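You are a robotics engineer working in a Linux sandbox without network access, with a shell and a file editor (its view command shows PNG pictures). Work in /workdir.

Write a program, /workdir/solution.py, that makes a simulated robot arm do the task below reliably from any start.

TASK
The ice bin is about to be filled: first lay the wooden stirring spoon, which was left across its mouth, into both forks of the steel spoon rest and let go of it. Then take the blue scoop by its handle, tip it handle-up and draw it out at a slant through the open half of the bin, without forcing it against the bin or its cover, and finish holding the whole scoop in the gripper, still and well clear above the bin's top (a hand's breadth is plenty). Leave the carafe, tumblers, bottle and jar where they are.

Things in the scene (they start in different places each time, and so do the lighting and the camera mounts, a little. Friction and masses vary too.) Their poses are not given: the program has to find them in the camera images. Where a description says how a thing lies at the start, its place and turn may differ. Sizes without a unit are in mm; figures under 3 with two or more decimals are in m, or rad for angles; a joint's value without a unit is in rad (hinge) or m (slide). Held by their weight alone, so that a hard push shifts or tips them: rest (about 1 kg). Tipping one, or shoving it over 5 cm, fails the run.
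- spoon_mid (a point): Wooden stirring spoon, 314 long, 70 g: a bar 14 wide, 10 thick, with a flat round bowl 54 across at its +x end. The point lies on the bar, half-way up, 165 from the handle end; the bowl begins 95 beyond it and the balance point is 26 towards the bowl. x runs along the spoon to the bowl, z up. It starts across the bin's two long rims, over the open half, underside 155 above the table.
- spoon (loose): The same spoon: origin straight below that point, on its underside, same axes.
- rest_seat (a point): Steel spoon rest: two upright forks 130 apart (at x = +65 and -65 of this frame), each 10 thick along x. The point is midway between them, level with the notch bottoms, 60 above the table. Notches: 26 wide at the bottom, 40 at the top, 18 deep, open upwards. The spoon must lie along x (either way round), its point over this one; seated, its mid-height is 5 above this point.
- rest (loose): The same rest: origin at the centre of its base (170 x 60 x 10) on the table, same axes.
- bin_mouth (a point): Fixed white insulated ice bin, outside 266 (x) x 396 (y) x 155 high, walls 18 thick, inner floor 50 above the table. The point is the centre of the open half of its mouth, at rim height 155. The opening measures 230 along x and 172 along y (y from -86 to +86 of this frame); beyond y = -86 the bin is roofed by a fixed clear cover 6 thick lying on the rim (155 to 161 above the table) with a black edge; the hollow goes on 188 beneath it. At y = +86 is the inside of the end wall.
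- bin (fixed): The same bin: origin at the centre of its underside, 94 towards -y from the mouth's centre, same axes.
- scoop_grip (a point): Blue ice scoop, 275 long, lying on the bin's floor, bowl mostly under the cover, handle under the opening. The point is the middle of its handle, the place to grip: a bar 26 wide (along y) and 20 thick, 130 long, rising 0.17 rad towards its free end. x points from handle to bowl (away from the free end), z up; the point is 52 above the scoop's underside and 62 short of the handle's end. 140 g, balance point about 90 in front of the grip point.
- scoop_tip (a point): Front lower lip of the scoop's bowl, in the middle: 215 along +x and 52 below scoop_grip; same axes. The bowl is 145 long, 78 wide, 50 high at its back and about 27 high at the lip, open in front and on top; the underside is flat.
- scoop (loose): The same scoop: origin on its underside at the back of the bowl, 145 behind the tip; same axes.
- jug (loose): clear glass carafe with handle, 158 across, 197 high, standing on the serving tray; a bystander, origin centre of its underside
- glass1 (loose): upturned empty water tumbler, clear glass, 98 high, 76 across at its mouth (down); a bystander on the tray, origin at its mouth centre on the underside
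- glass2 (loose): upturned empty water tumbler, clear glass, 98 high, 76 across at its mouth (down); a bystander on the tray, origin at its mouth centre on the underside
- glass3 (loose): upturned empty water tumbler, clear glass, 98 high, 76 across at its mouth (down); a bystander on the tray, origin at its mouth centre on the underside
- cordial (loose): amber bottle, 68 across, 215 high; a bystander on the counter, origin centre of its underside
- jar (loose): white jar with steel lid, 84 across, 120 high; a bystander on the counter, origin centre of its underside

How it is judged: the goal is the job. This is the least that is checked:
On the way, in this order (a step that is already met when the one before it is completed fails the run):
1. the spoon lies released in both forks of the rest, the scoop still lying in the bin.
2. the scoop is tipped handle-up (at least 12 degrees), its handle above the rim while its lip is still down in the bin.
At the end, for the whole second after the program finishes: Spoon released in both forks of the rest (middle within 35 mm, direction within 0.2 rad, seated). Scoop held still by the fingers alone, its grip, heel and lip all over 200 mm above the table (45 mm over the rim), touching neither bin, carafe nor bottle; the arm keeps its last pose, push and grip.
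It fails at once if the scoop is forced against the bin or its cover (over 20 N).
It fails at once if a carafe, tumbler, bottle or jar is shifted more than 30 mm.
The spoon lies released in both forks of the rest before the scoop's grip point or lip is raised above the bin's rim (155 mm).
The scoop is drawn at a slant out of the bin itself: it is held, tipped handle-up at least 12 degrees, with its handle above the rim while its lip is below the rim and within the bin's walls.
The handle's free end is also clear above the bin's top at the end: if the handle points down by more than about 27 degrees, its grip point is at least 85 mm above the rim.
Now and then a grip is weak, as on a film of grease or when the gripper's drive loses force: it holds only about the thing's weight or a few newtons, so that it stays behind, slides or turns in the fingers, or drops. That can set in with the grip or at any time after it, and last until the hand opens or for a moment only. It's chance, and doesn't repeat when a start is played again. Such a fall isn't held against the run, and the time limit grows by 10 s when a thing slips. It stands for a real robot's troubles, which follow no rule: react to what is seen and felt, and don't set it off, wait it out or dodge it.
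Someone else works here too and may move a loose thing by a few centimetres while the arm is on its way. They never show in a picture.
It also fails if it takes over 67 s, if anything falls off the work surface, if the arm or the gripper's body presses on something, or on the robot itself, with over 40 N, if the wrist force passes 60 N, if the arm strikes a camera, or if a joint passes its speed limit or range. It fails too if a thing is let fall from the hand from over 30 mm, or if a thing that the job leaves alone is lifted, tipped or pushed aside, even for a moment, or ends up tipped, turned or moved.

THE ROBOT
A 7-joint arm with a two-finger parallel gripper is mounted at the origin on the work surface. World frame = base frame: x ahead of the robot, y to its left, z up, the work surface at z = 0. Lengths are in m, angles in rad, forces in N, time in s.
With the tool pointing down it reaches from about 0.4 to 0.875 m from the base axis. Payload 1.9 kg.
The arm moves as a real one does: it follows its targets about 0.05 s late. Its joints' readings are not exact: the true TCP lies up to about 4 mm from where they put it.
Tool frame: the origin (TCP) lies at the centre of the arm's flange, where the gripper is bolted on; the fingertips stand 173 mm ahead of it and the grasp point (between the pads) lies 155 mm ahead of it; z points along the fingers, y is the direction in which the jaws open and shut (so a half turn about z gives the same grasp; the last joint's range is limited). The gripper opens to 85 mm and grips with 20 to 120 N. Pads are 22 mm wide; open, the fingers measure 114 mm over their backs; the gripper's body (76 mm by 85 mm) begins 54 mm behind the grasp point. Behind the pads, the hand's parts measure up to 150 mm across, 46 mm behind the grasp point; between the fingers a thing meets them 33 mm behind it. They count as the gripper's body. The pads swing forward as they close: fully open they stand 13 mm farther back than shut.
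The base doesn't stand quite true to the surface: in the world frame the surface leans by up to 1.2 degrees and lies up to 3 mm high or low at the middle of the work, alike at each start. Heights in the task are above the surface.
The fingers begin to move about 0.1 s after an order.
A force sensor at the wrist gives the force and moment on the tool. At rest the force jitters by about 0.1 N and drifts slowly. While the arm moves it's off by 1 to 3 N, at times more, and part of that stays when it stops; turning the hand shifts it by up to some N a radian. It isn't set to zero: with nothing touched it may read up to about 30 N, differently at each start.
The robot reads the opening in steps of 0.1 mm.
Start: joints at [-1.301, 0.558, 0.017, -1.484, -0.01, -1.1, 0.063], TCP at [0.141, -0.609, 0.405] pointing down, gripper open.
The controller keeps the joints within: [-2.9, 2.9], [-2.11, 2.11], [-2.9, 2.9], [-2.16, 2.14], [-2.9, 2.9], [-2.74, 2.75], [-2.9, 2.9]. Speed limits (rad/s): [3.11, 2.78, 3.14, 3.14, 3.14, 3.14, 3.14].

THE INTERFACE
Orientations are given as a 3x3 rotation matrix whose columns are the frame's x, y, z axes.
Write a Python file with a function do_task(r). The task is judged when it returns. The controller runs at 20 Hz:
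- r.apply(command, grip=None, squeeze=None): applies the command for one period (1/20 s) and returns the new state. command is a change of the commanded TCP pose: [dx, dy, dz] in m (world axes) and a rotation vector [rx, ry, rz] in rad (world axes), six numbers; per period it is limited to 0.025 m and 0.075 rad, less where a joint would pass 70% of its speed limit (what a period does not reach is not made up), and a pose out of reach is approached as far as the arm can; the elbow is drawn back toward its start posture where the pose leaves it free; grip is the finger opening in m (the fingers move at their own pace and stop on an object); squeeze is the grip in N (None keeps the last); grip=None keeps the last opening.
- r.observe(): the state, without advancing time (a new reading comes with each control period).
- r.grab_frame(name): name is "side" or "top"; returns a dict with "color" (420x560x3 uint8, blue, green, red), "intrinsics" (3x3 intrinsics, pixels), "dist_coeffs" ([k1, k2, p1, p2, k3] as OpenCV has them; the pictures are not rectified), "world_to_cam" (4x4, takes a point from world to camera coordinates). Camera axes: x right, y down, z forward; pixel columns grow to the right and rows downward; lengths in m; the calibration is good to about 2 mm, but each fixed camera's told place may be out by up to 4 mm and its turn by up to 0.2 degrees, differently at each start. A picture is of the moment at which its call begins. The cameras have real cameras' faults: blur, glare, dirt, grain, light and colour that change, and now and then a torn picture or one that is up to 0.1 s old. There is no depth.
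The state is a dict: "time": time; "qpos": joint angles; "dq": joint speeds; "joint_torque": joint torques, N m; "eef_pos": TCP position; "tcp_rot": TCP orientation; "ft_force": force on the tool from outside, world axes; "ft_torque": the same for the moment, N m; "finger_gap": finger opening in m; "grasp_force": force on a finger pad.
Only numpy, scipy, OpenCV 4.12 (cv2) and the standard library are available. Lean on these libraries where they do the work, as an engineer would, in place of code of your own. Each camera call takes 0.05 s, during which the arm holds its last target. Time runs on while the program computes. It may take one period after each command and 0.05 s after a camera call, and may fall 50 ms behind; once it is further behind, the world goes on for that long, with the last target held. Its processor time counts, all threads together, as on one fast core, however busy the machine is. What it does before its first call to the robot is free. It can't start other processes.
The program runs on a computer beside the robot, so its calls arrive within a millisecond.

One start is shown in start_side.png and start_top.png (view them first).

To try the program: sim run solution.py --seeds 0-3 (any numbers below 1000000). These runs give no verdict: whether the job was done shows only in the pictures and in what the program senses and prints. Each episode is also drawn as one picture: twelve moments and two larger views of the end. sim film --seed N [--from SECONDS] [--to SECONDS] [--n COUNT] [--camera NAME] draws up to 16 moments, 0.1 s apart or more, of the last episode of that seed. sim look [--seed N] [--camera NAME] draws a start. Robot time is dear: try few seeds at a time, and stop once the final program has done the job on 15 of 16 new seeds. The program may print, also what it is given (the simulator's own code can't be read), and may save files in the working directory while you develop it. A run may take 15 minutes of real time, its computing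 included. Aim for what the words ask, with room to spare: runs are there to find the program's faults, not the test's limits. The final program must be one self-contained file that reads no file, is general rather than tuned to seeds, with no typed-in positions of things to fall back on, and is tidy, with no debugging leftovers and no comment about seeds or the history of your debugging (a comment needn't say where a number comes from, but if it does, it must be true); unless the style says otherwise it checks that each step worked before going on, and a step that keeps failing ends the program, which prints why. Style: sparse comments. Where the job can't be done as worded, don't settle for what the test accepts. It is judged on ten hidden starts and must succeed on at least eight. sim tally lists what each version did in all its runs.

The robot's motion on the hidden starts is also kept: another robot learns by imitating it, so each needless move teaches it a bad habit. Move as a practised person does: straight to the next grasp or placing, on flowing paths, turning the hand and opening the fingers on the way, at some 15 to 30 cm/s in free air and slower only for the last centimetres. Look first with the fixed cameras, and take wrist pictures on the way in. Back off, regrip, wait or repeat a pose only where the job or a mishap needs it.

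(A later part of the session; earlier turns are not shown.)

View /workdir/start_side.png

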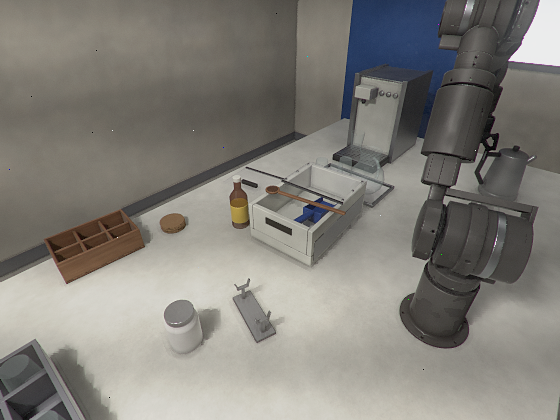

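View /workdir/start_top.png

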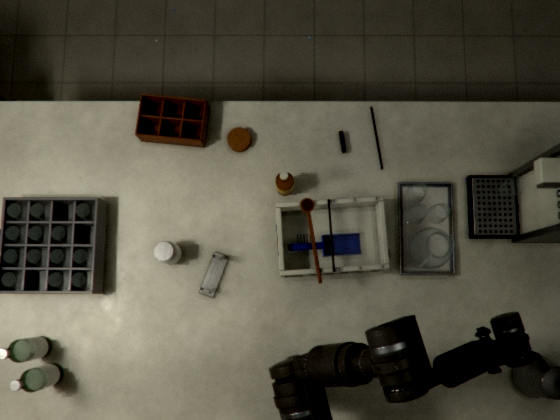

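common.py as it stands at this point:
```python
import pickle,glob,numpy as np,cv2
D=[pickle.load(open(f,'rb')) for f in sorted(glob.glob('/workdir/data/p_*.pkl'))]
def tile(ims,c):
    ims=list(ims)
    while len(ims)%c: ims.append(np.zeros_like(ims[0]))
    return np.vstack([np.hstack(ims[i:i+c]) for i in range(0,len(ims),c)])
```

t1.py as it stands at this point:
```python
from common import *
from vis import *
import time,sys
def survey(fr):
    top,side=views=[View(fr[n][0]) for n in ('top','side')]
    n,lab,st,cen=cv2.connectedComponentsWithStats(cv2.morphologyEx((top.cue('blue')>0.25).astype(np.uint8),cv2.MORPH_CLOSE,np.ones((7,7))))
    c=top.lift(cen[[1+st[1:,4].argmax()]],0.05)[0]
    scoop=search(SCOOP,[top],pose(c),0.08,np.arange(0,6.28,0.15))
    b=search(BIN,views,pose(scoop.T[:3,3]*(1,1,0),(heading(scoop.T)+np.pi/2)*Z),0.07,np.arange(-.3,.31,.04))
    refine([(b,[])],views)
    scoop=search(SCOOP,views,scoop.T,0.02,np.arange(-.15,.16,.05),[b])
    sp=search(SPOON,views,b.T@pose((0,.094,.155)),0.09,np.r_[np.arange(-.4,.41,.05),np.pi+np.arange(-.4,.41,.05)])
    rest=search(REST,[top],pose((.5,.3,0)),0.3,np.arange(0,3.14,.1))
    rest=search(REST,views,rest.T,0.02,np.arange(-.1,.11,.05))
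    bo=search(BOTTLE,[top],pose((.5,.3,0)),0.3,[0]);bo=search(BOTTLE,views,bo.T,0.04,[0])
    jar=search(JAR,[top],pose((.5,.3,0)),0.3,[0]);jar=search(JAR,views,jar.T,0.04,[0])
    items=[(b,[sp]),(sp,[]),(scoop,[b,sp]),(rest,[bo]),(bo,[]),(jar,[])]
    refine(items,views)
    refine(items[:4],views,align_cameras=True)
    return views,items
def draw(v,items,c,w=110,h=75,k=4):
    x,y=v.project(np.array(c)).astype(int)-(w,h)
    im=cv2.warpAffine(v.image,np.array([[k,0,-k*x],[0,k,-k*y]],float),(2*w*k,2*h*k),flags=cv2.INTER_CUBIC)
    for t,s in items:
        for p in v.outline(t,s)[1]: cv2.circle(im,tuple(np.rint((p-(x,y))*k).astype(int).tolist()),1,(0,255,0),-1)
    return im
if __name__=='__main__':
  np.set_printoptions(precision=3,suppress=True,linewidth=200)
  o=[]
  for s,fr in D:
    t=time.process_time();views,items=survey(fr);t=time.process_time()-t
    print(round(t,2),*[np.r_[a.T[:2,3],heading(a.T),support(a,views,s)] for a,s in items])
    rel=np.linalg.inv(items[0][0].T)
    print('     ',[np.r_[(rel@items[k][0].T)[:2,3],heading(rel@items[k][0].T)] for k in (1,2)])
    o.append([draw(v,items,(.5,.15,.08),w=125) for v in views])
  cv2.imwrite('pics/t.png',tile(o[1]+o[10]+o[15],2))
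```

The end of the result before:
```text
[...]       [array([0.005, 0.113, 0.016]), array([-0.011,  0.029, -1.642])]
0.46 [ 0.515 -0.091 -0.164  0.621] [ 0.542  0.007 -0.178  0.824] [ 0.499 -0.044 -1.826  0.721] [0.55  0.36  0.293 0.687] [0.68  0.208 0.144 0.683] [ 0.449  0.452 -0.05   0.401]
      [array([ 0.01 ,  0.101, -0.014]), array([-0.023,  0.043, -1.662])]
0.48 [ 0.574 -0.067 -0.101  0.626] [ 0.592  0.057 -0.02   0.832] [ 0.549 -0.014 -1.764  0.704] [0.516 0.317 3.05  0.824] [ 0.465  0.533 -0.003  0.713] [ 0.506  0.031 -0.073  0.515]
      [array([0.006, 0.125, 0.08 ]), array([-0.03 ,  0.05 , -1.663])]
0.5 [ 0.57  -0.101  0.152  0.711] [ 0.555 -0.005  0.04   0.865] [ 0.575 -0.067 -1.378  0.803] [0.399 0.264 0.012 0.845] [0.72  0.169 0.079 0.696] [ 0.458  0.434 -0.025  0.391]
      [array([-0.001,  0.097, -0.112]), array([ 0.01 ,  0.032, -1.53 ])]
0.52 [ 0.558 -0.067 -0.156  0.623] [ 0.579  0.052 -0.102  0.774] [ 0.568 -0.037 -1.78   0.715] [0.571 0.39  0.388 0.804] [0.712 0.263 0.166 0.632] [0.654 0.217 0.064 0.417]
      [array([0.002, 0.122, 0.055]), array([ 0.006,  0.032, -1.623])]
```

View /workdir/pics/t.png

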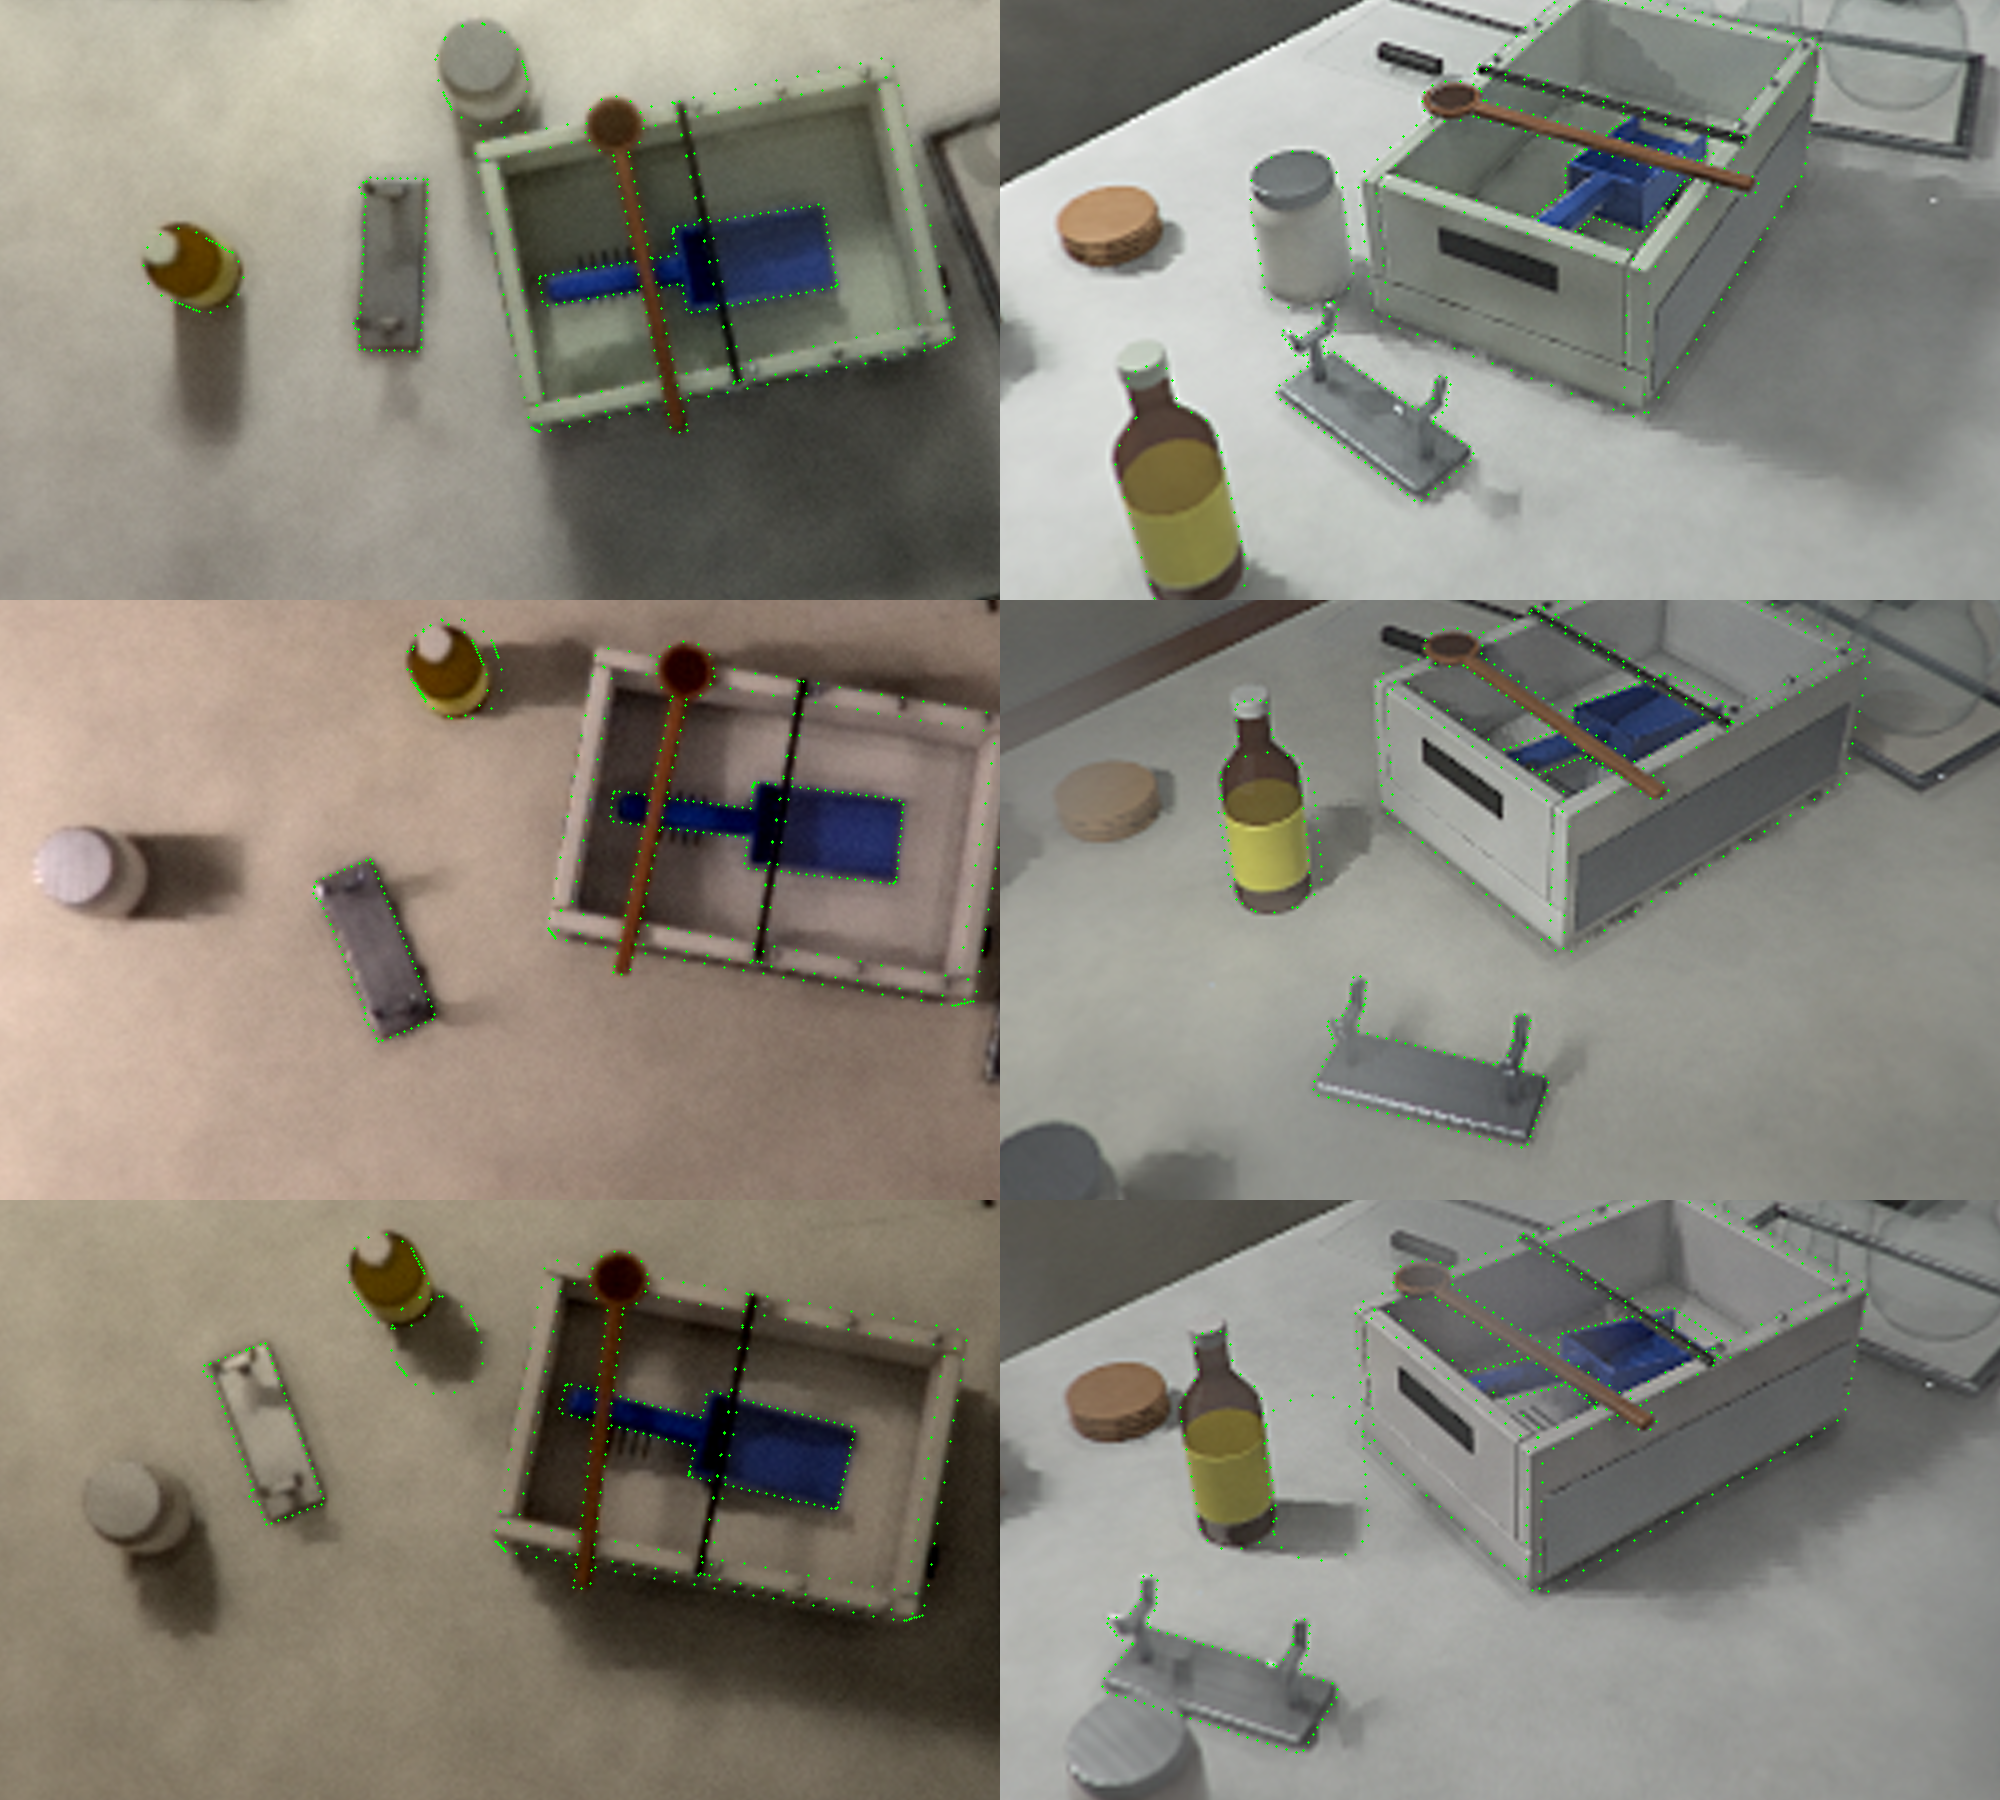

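```bash
cd /workdir; cat > cal.py <<'E'
import numpy as np, pickle, time
from scipy.spatial.transform import Rotation as Ro
def do_task(r):
    s=r.observe(); P=s['eef_pos'].copy(); R=Ro.from_matrix(s['tcp_rot']); log=[]; fr=[]
    def step(d,w=np.zeros(3),g=None):
        nonlocal P,R,s
        s=r.apply(np.r_[d,w],grip=g); P=P+d; R=Ro.from_rotvec(w)*R; log.append((P,R.as_matrix(),s))
    def go(p,yaw=None,v=0.25,g=None):
        d=np.array(p)-P
        w=np.zeros(3) if yaw is None else (Ro.from_euler('xz',[np.pi,yaw])*R.inv()).as_rotvec()
        n=int(max(np.linalg.norm(d)/v,np.linalg.norm(w)/.8,.3)*20*1.5)
        u=np.linspace(0,1,n+1);u=np.diff(3*u*u-2*u**3)
        for k in u: step(d*k,w*k,g)
    def snap():
        for i in range(6): step(np.zeros(3))
        fr.append((s,{n:[r.grab_frame(n)] for n in('top','side')}))
    go(P+[0,0,.04])
    for x,y in [(.2,-.47),(.77,-.15),(.70,.38),(.54,.25),(.31,.40)]:
        go((x,y,.44),np.arctan2(y,x),g=0.05); snap()
        go((x,y,.195),g=0.0); snap()
        f0=s['ft_force']
        for i in range(100):
            step(np.array([0,0,-.0004]))
            if s['ft_force'][2]-f0[2]>4: break
        print(s['eef_pos']+s['tcp_rot'][:,2]*.173,P-s['eef_pos'],[round(l[2]['ft_force'][2]-f0[2],1) for l in log[-6:]])
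        go((x,y,.44))
    pickle.dump((log,fr),open('/workdir/data/cal_%d.pkl'%time.time_ns(),'wb'))
E
sim run cal.py --seeds 2
```

```text
seed 2: ran (48.1 s)
  peaks (forces smoothed over 0.04 s; joint_speed as a share of its limit): {'wrist_N': 21.06, 'joint_speed': 0.3}; upsets: ['rest was moved 19 mm at 32.5 s']
  printed:
    [ 2.00040782e-01 -4.70335596e-01 -2.96431646e-04] [ 6.39935177e-05  6.69513447e-05 -1.30332804e-03] [np.float64(-0.5), np.float64(-0.2), np.float64(-0.3), np.float64(-0.0), np.float64(-0.4), np.float64(8.8)]
    [ 0.77024    -0.15011653 -0.00523806] [ 3.25828024e-05  4.33650955e-05 -1.56170931e-03] [np.float64(0.1), np.float64(-0.2), np.float64(-0.4), np.float64(0.2), np.float64(0.2), np.float64(11.5)]
    [ 0.70016713  0.38010245 -0.00445515] [ 8.56689215e-05  1.90896561e-05 -1.54462153e-03] [np.float64(0.0), np.float64(-0.2), np.float64(-0.0), np.float64(0.2), np.float64(-0.1), np.float64(9.8)]
    [ 0.53979416  0.24981971 -0.00258133] [ 0.00032981  0.00021708 -0.00141863] [np.float64(0.0), np.float64(0.2), np.float64(-0.1), np.float64(0.2), np.float64(1.5), np.float64(19.9)]
    [ 0.31007761  0.4001569  -0.00057376] [ 9.10072395e-05  4.57363984e-05 -1.42604107e-03] [np.float64(0.1), np.float64(-0.1), np.float64(0.2), np.float64(0.1), np.float64(0.1), np.float64(17.4)]
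seed 2 drawn, picture: /workdir/pics/film_17_2.png
1 run
```

View /workdir/pics/film_17_2.png

```bash
cd /workdir; python3 -c "import matplotlib; print('mpl')"; cat >> common.py <<'E'
def plot(t,rows,name,W=1800,H=220):
    out=[]
    for lab,y in rows:
        y=np.array(y,float).reshape(len(t),-1); im=np.full((H,W,3),255,np.uint8); lo,hi=y.min(),y.max()+1e-9
        xs=(np.array(t)-t[0])/(t[-1]-t[0])*(W-1)
        for s in range(int(t[0])+1,int(t[-1])+1):
            x=int((s-t[0])/(t[-1]-t[0])*(W-1)); cv2.line(im,(x,0),(x,H),(225,225,225)); cv2.putText(im,str(s),(x,H-3),0,.4,(0,0,0))
        for k in range(y.shape[1]):
            cv2.polylines(im,[np.c_[xs,(H-5)-(y[:,k]-lo)/(hi-lo)*(H-10)].astype(np.int32)],False,[(0,0,255),(0,160,0),(255,0,0),(0,0,0),(200,0,200),(0,180,200),(150,150,0)][k])
        cv2.putText(im,'%s [%.3f, %.3f]'%(lab,lo,hi),(5,15),0,.55,(0,0,0)); im[-1]=0; out.append(im)
    cv2.imwrite(name,np.vstack(out))
E
cat > a.py <<'E'
from common import *
from scipy.spatial.transform import Rotation as Ro
log,fr=pickle.load(open(glob.glob('data/cal_*')[0],'rb'))
g=lambda k:np.array([l[2][k] for l in log]); P=np.array([l[0] for l in log])
plot(g('time'),[('pos',P),('err',P-g('eef_pos')),('rerr',[Ro.from_matrix(l[1]@l[2]['tcp_rot'].T).as_rotvec() for l in log]),('F',np.clip(g('ft_force')-g('ft_force')[0],-5,5)),('M',np.clip(g('ft_torque')-g('ft_torque')[0],-.3,.3)),('gap',g('finger_gap')),('gf',g('grasp_force'))],'pics/t.png')
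cv2.imwrite('pics/s.png',tile([fr[i][1][n][0]['color'] for i in (2,3,4,6,7,8) for n in ('top','side')],4))
E
python3 a.py
```

View /workdir/pics/t.png

View /workdir/pics/s.png

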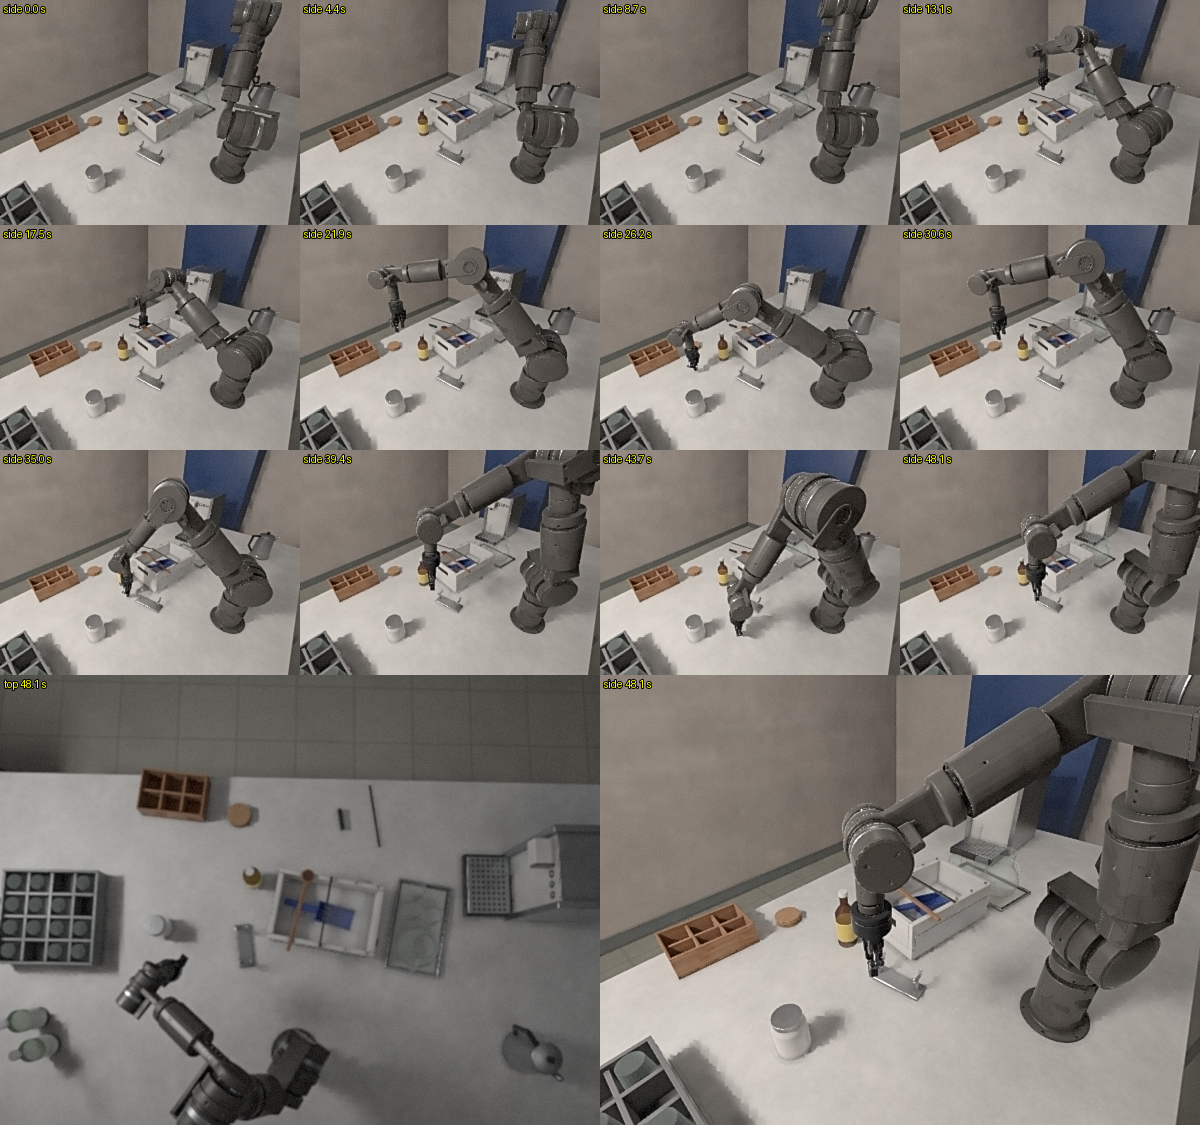

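```text
Traceback (most recent call last):
  File "<string>", line 1, in <module>
    import matplotlib; print('mpl')
    ^^^^^^^^^^^^^^^^^
ModuleNotFoundError: No module named 'matplotlib'
```

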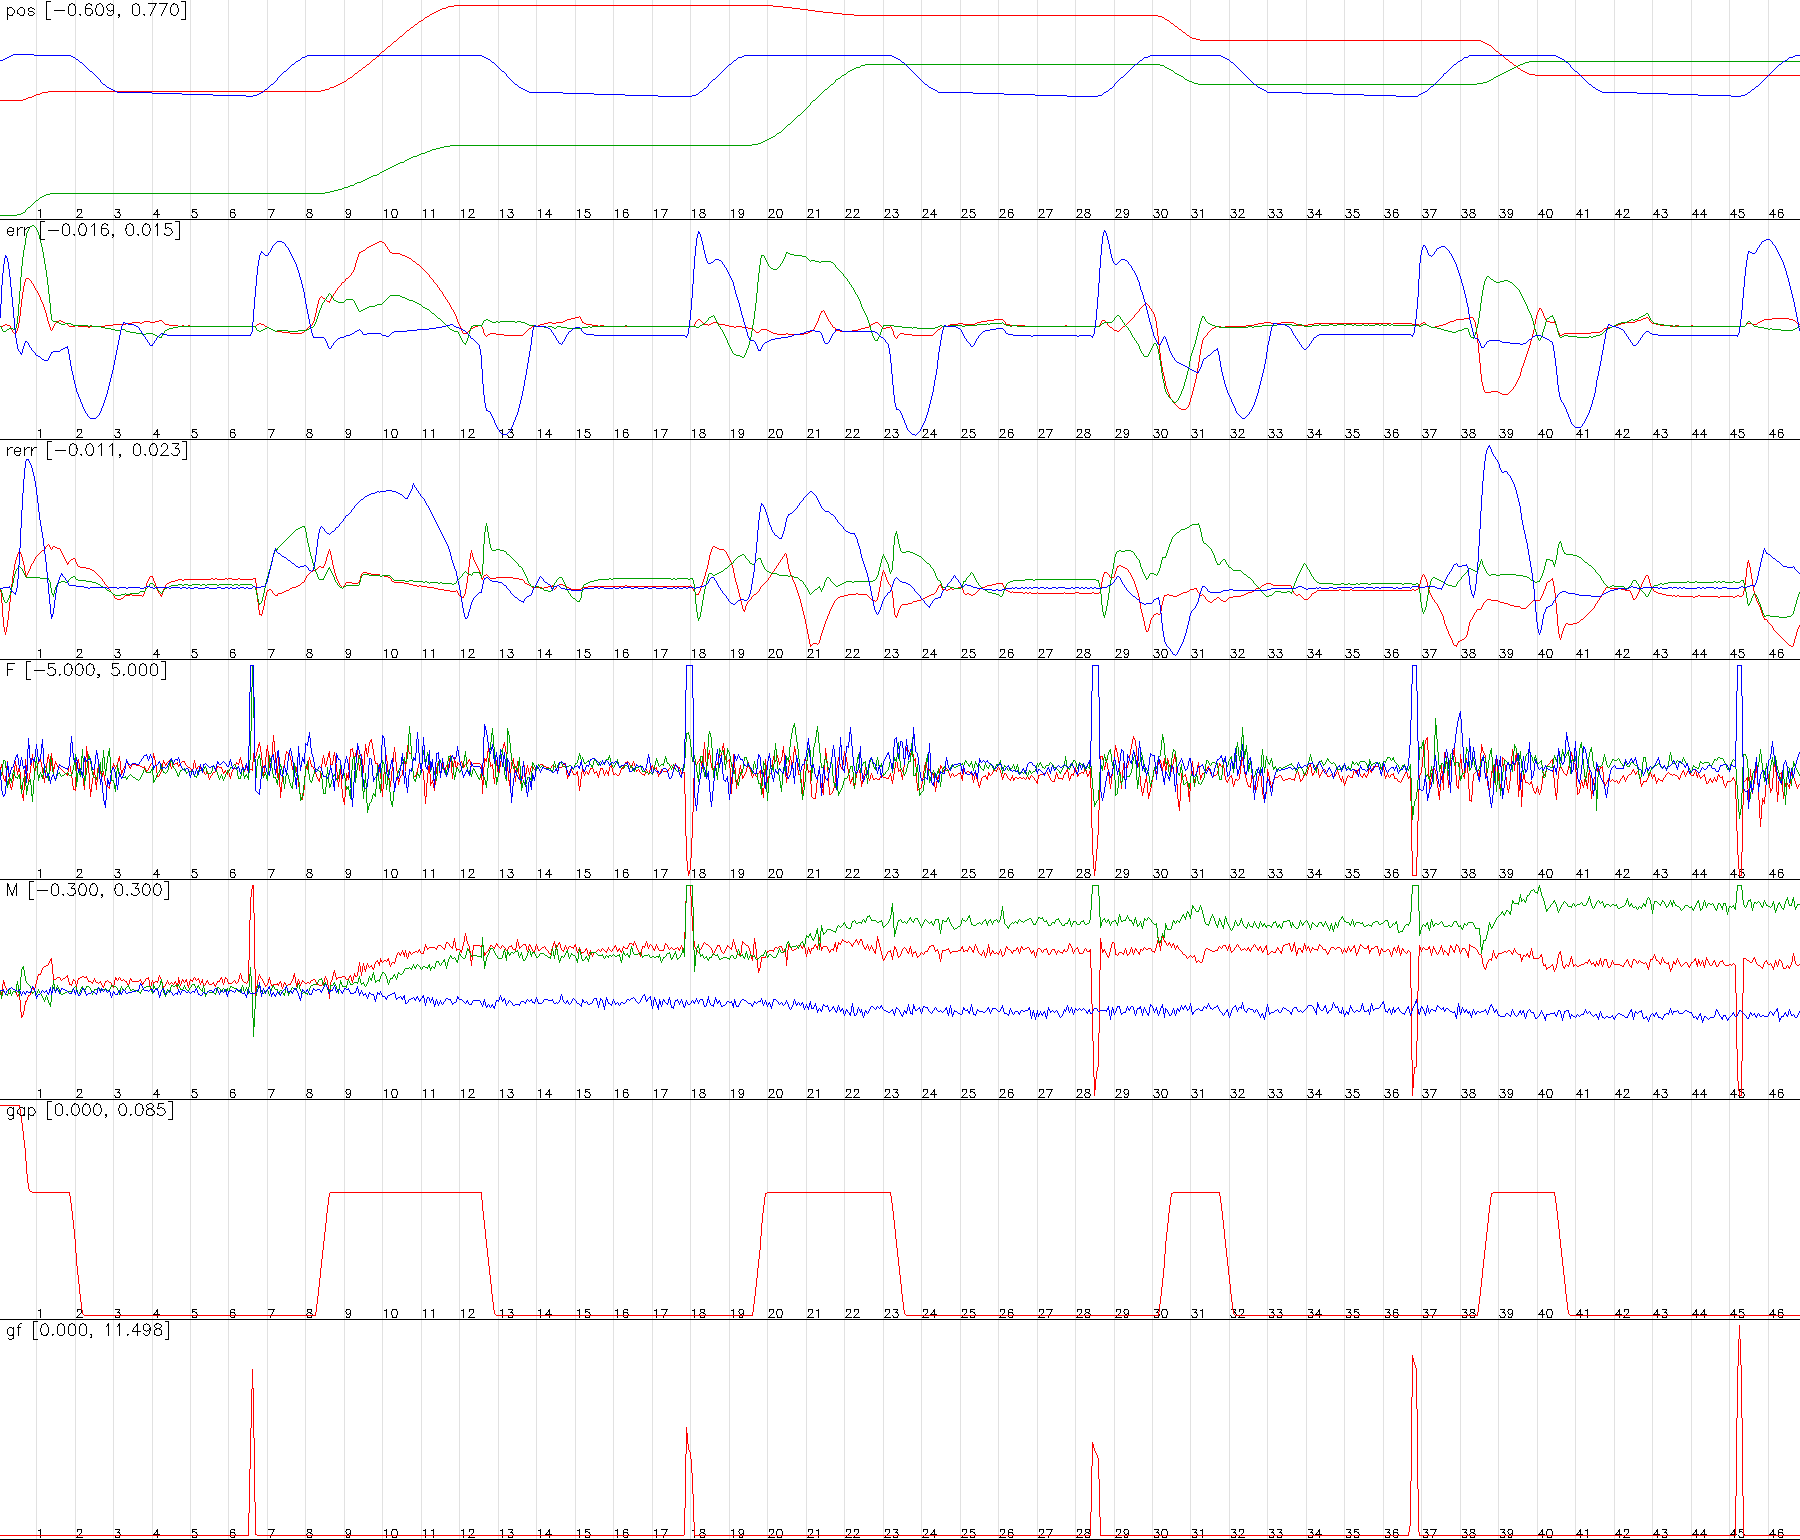

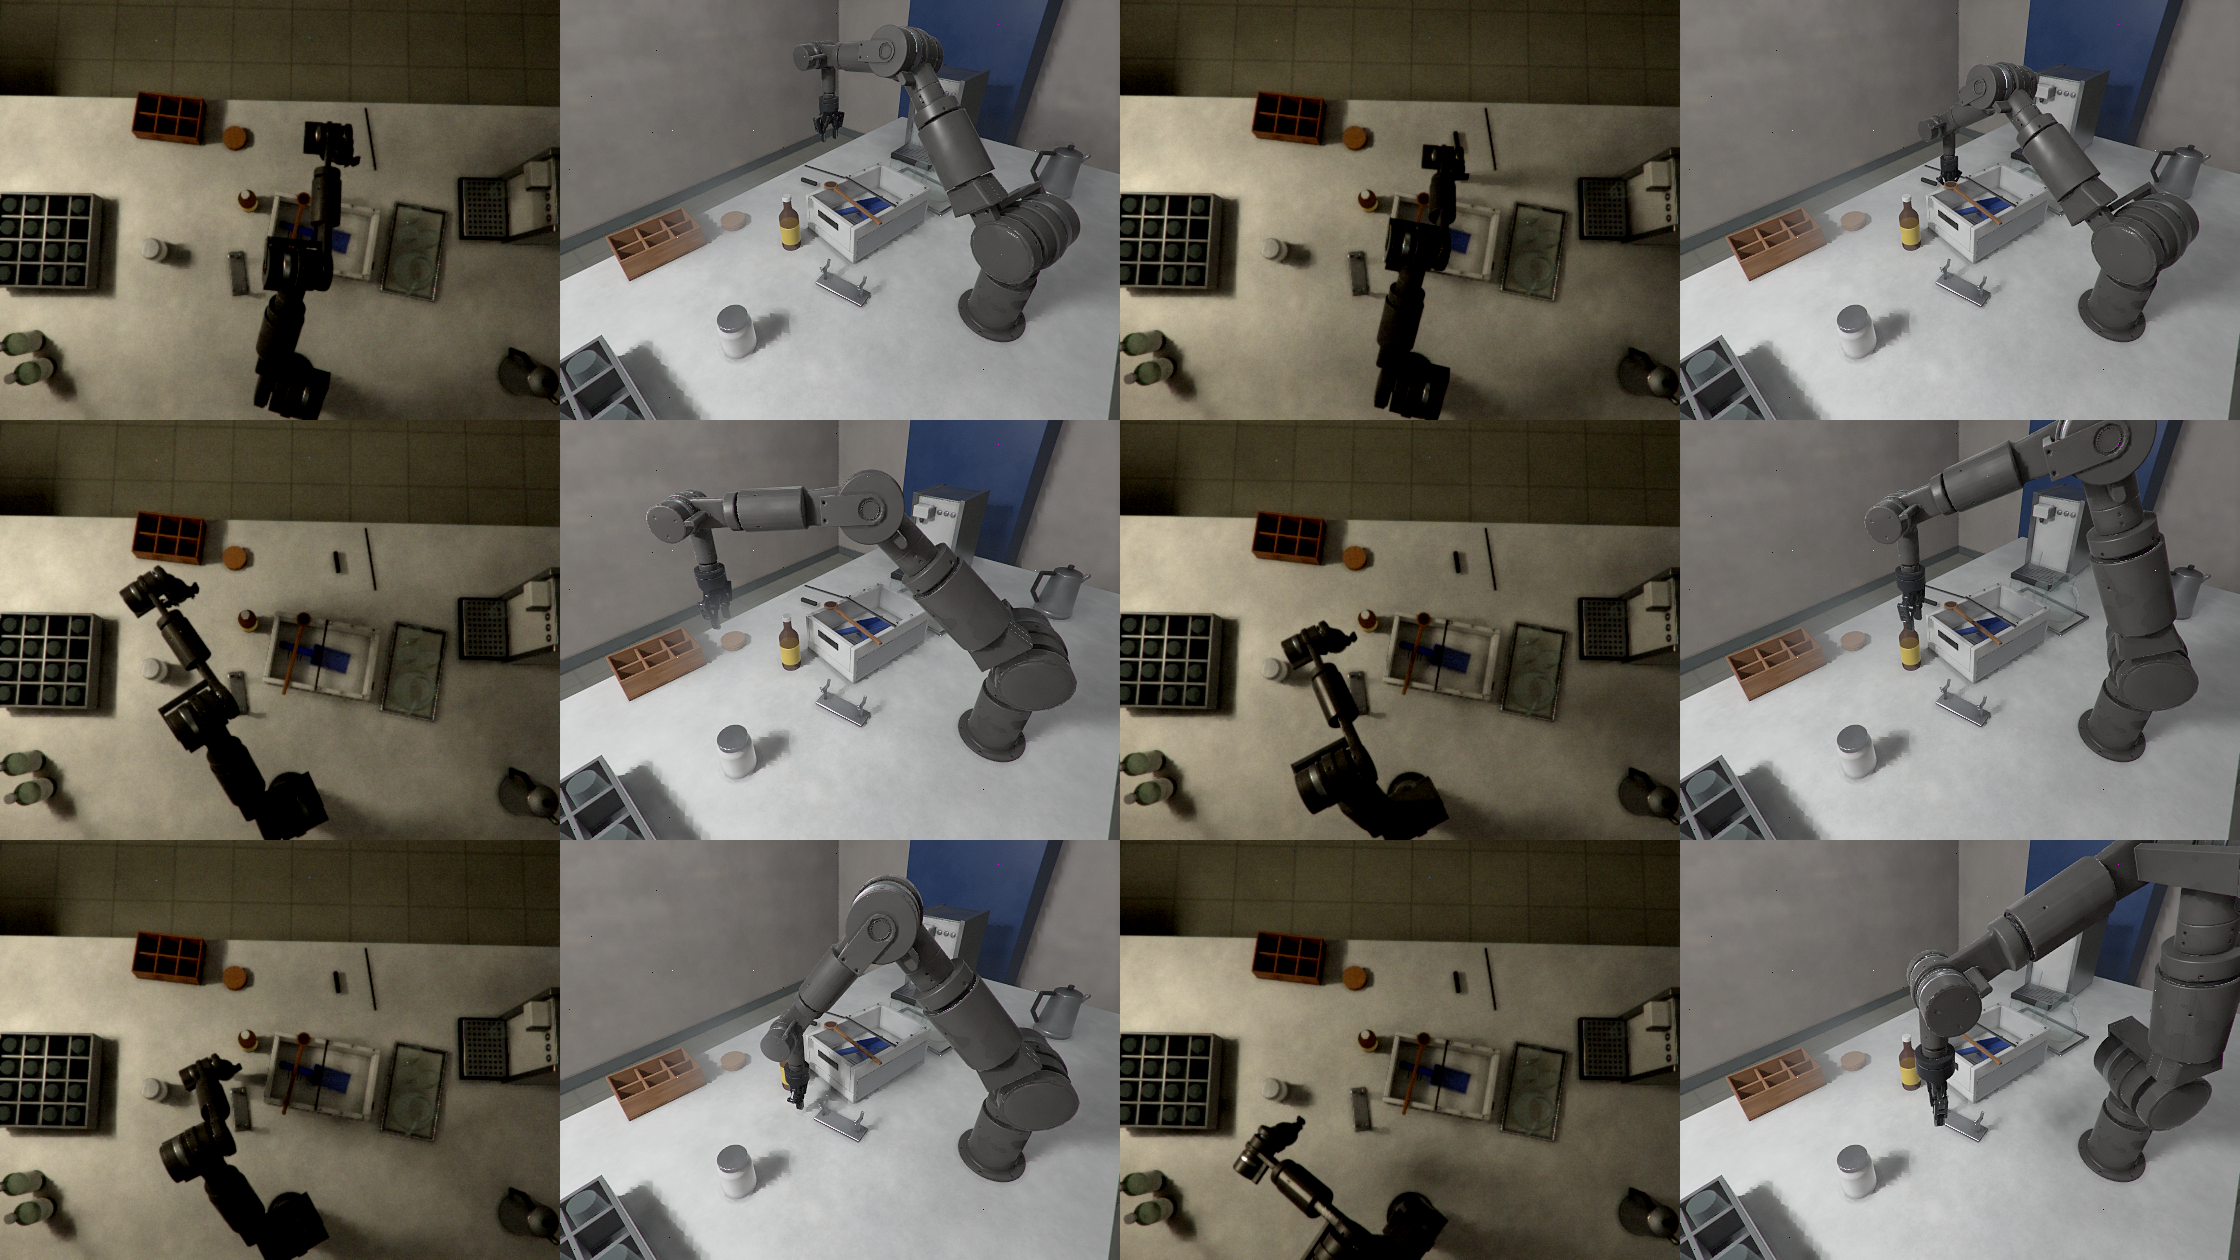

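```bash
cd /workdir; cat > a.py <<'E'
from common import *
from scipy.optimize import least_squares
np.set_printoptions(precision=4,suppress=True)
log,fr=pickle.load(open(glob.glob('data/cal_*')[0],'rb'))
g=lambda k:np.array([l[2][k] for l in log]); q=g('qpos');p=g('eef_pos');R=g('tcp_rot');t=g('time')
def res(a):
    S=np.array([0,0,a[0]]);E=S+a[1]*np.c_[np.sin(q[:,1])*np.cos(q[:,0]),np.sin(q[:,1])*np.sin(q[:,0]),np.cos(q[:,1])]
    W=p-a[3]*R[:,:,2]
    return np.r_[np.linalg.norm(W-E,axis=1)-a[2],np.linalg.norm(W-S,axis=1)-np.sqrt(a[1]**2+a[2]**2+2*a[1]*a[2]*np.cos(q[:,3]))]
s=least_squares(res,[.3,.4,.4,.15]);print(s.x,np.abs(s.fun).max()); print(q.min(0),q.max(0))
P=np.array([[.2,-.470,-.0003],[.770,-.150,-.00524],[.7,.38,-.00446],[.54,.25,-.00258],[.31,.4,-.00057]])
A=np.c_[np.ones(5),P[:,:2]];c=np.linalg.lstsq(A,P[:,2],rcond=None)[0];print(c,A@c-P[:,2])
i=np.searchsorted(t,32.5);print(p[i-2:i+2]+.155*R[i-2:i+2,:,2])
print(np.einsum('nji,nj->ni',R,g('ft_torque'))[::60])
E
python3 a.py
```

```text
[0.2577 0.5166 0.3997 0.1069] 0.015443370996384542
[-1.3023  0.3044 -0.0913 -1.9755 -0.2149 -1.4903 -0.0117] [ 1.0446  1.0922  0.2958 -0.7887  0.085  -0.4369  0.233 ]
[ 0.002  -0.0093  0.0008] [ 0.0001 -0.0001  0.0002 -0.0003  0.    ]
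[[0.5403 0.2502 0.1693]
 [0.5402 0.2502 0.1565]
 [0.5401 0.2501 0.1438]
 [0.5401 0.2501 0.1313]]
[[ 0.147  -0.0073 -0.0402]
 [ 0.1705 -0.009  -0.0391]
 [ 0.159  -0.0028 -0.0381]
 [ 0.1482 -0.0093 -0.0333]
 [ 0.1681  0.0009  0.0021]
 [ 0.141   0.0071 -0.0044]
 [ 0.1745  0.0254 -0.0194]
 [ 0.1645  0.0248  0.0004]
 [ 0.1623  0.0222  0.0256]
 [ 0.1484  0.0313  0.0333]
 [ 0.1743  0.0268  0.0157]
 [ 0.1679  0.0145  0.0185]
 [ 0.5638 -1.6444 -0.0123]
 [ 0.209   0.0356  0.0259]
 [ 0.1742  0.0452  0.0364]
 [ 0.1443  0.0333  0.0222]]
```

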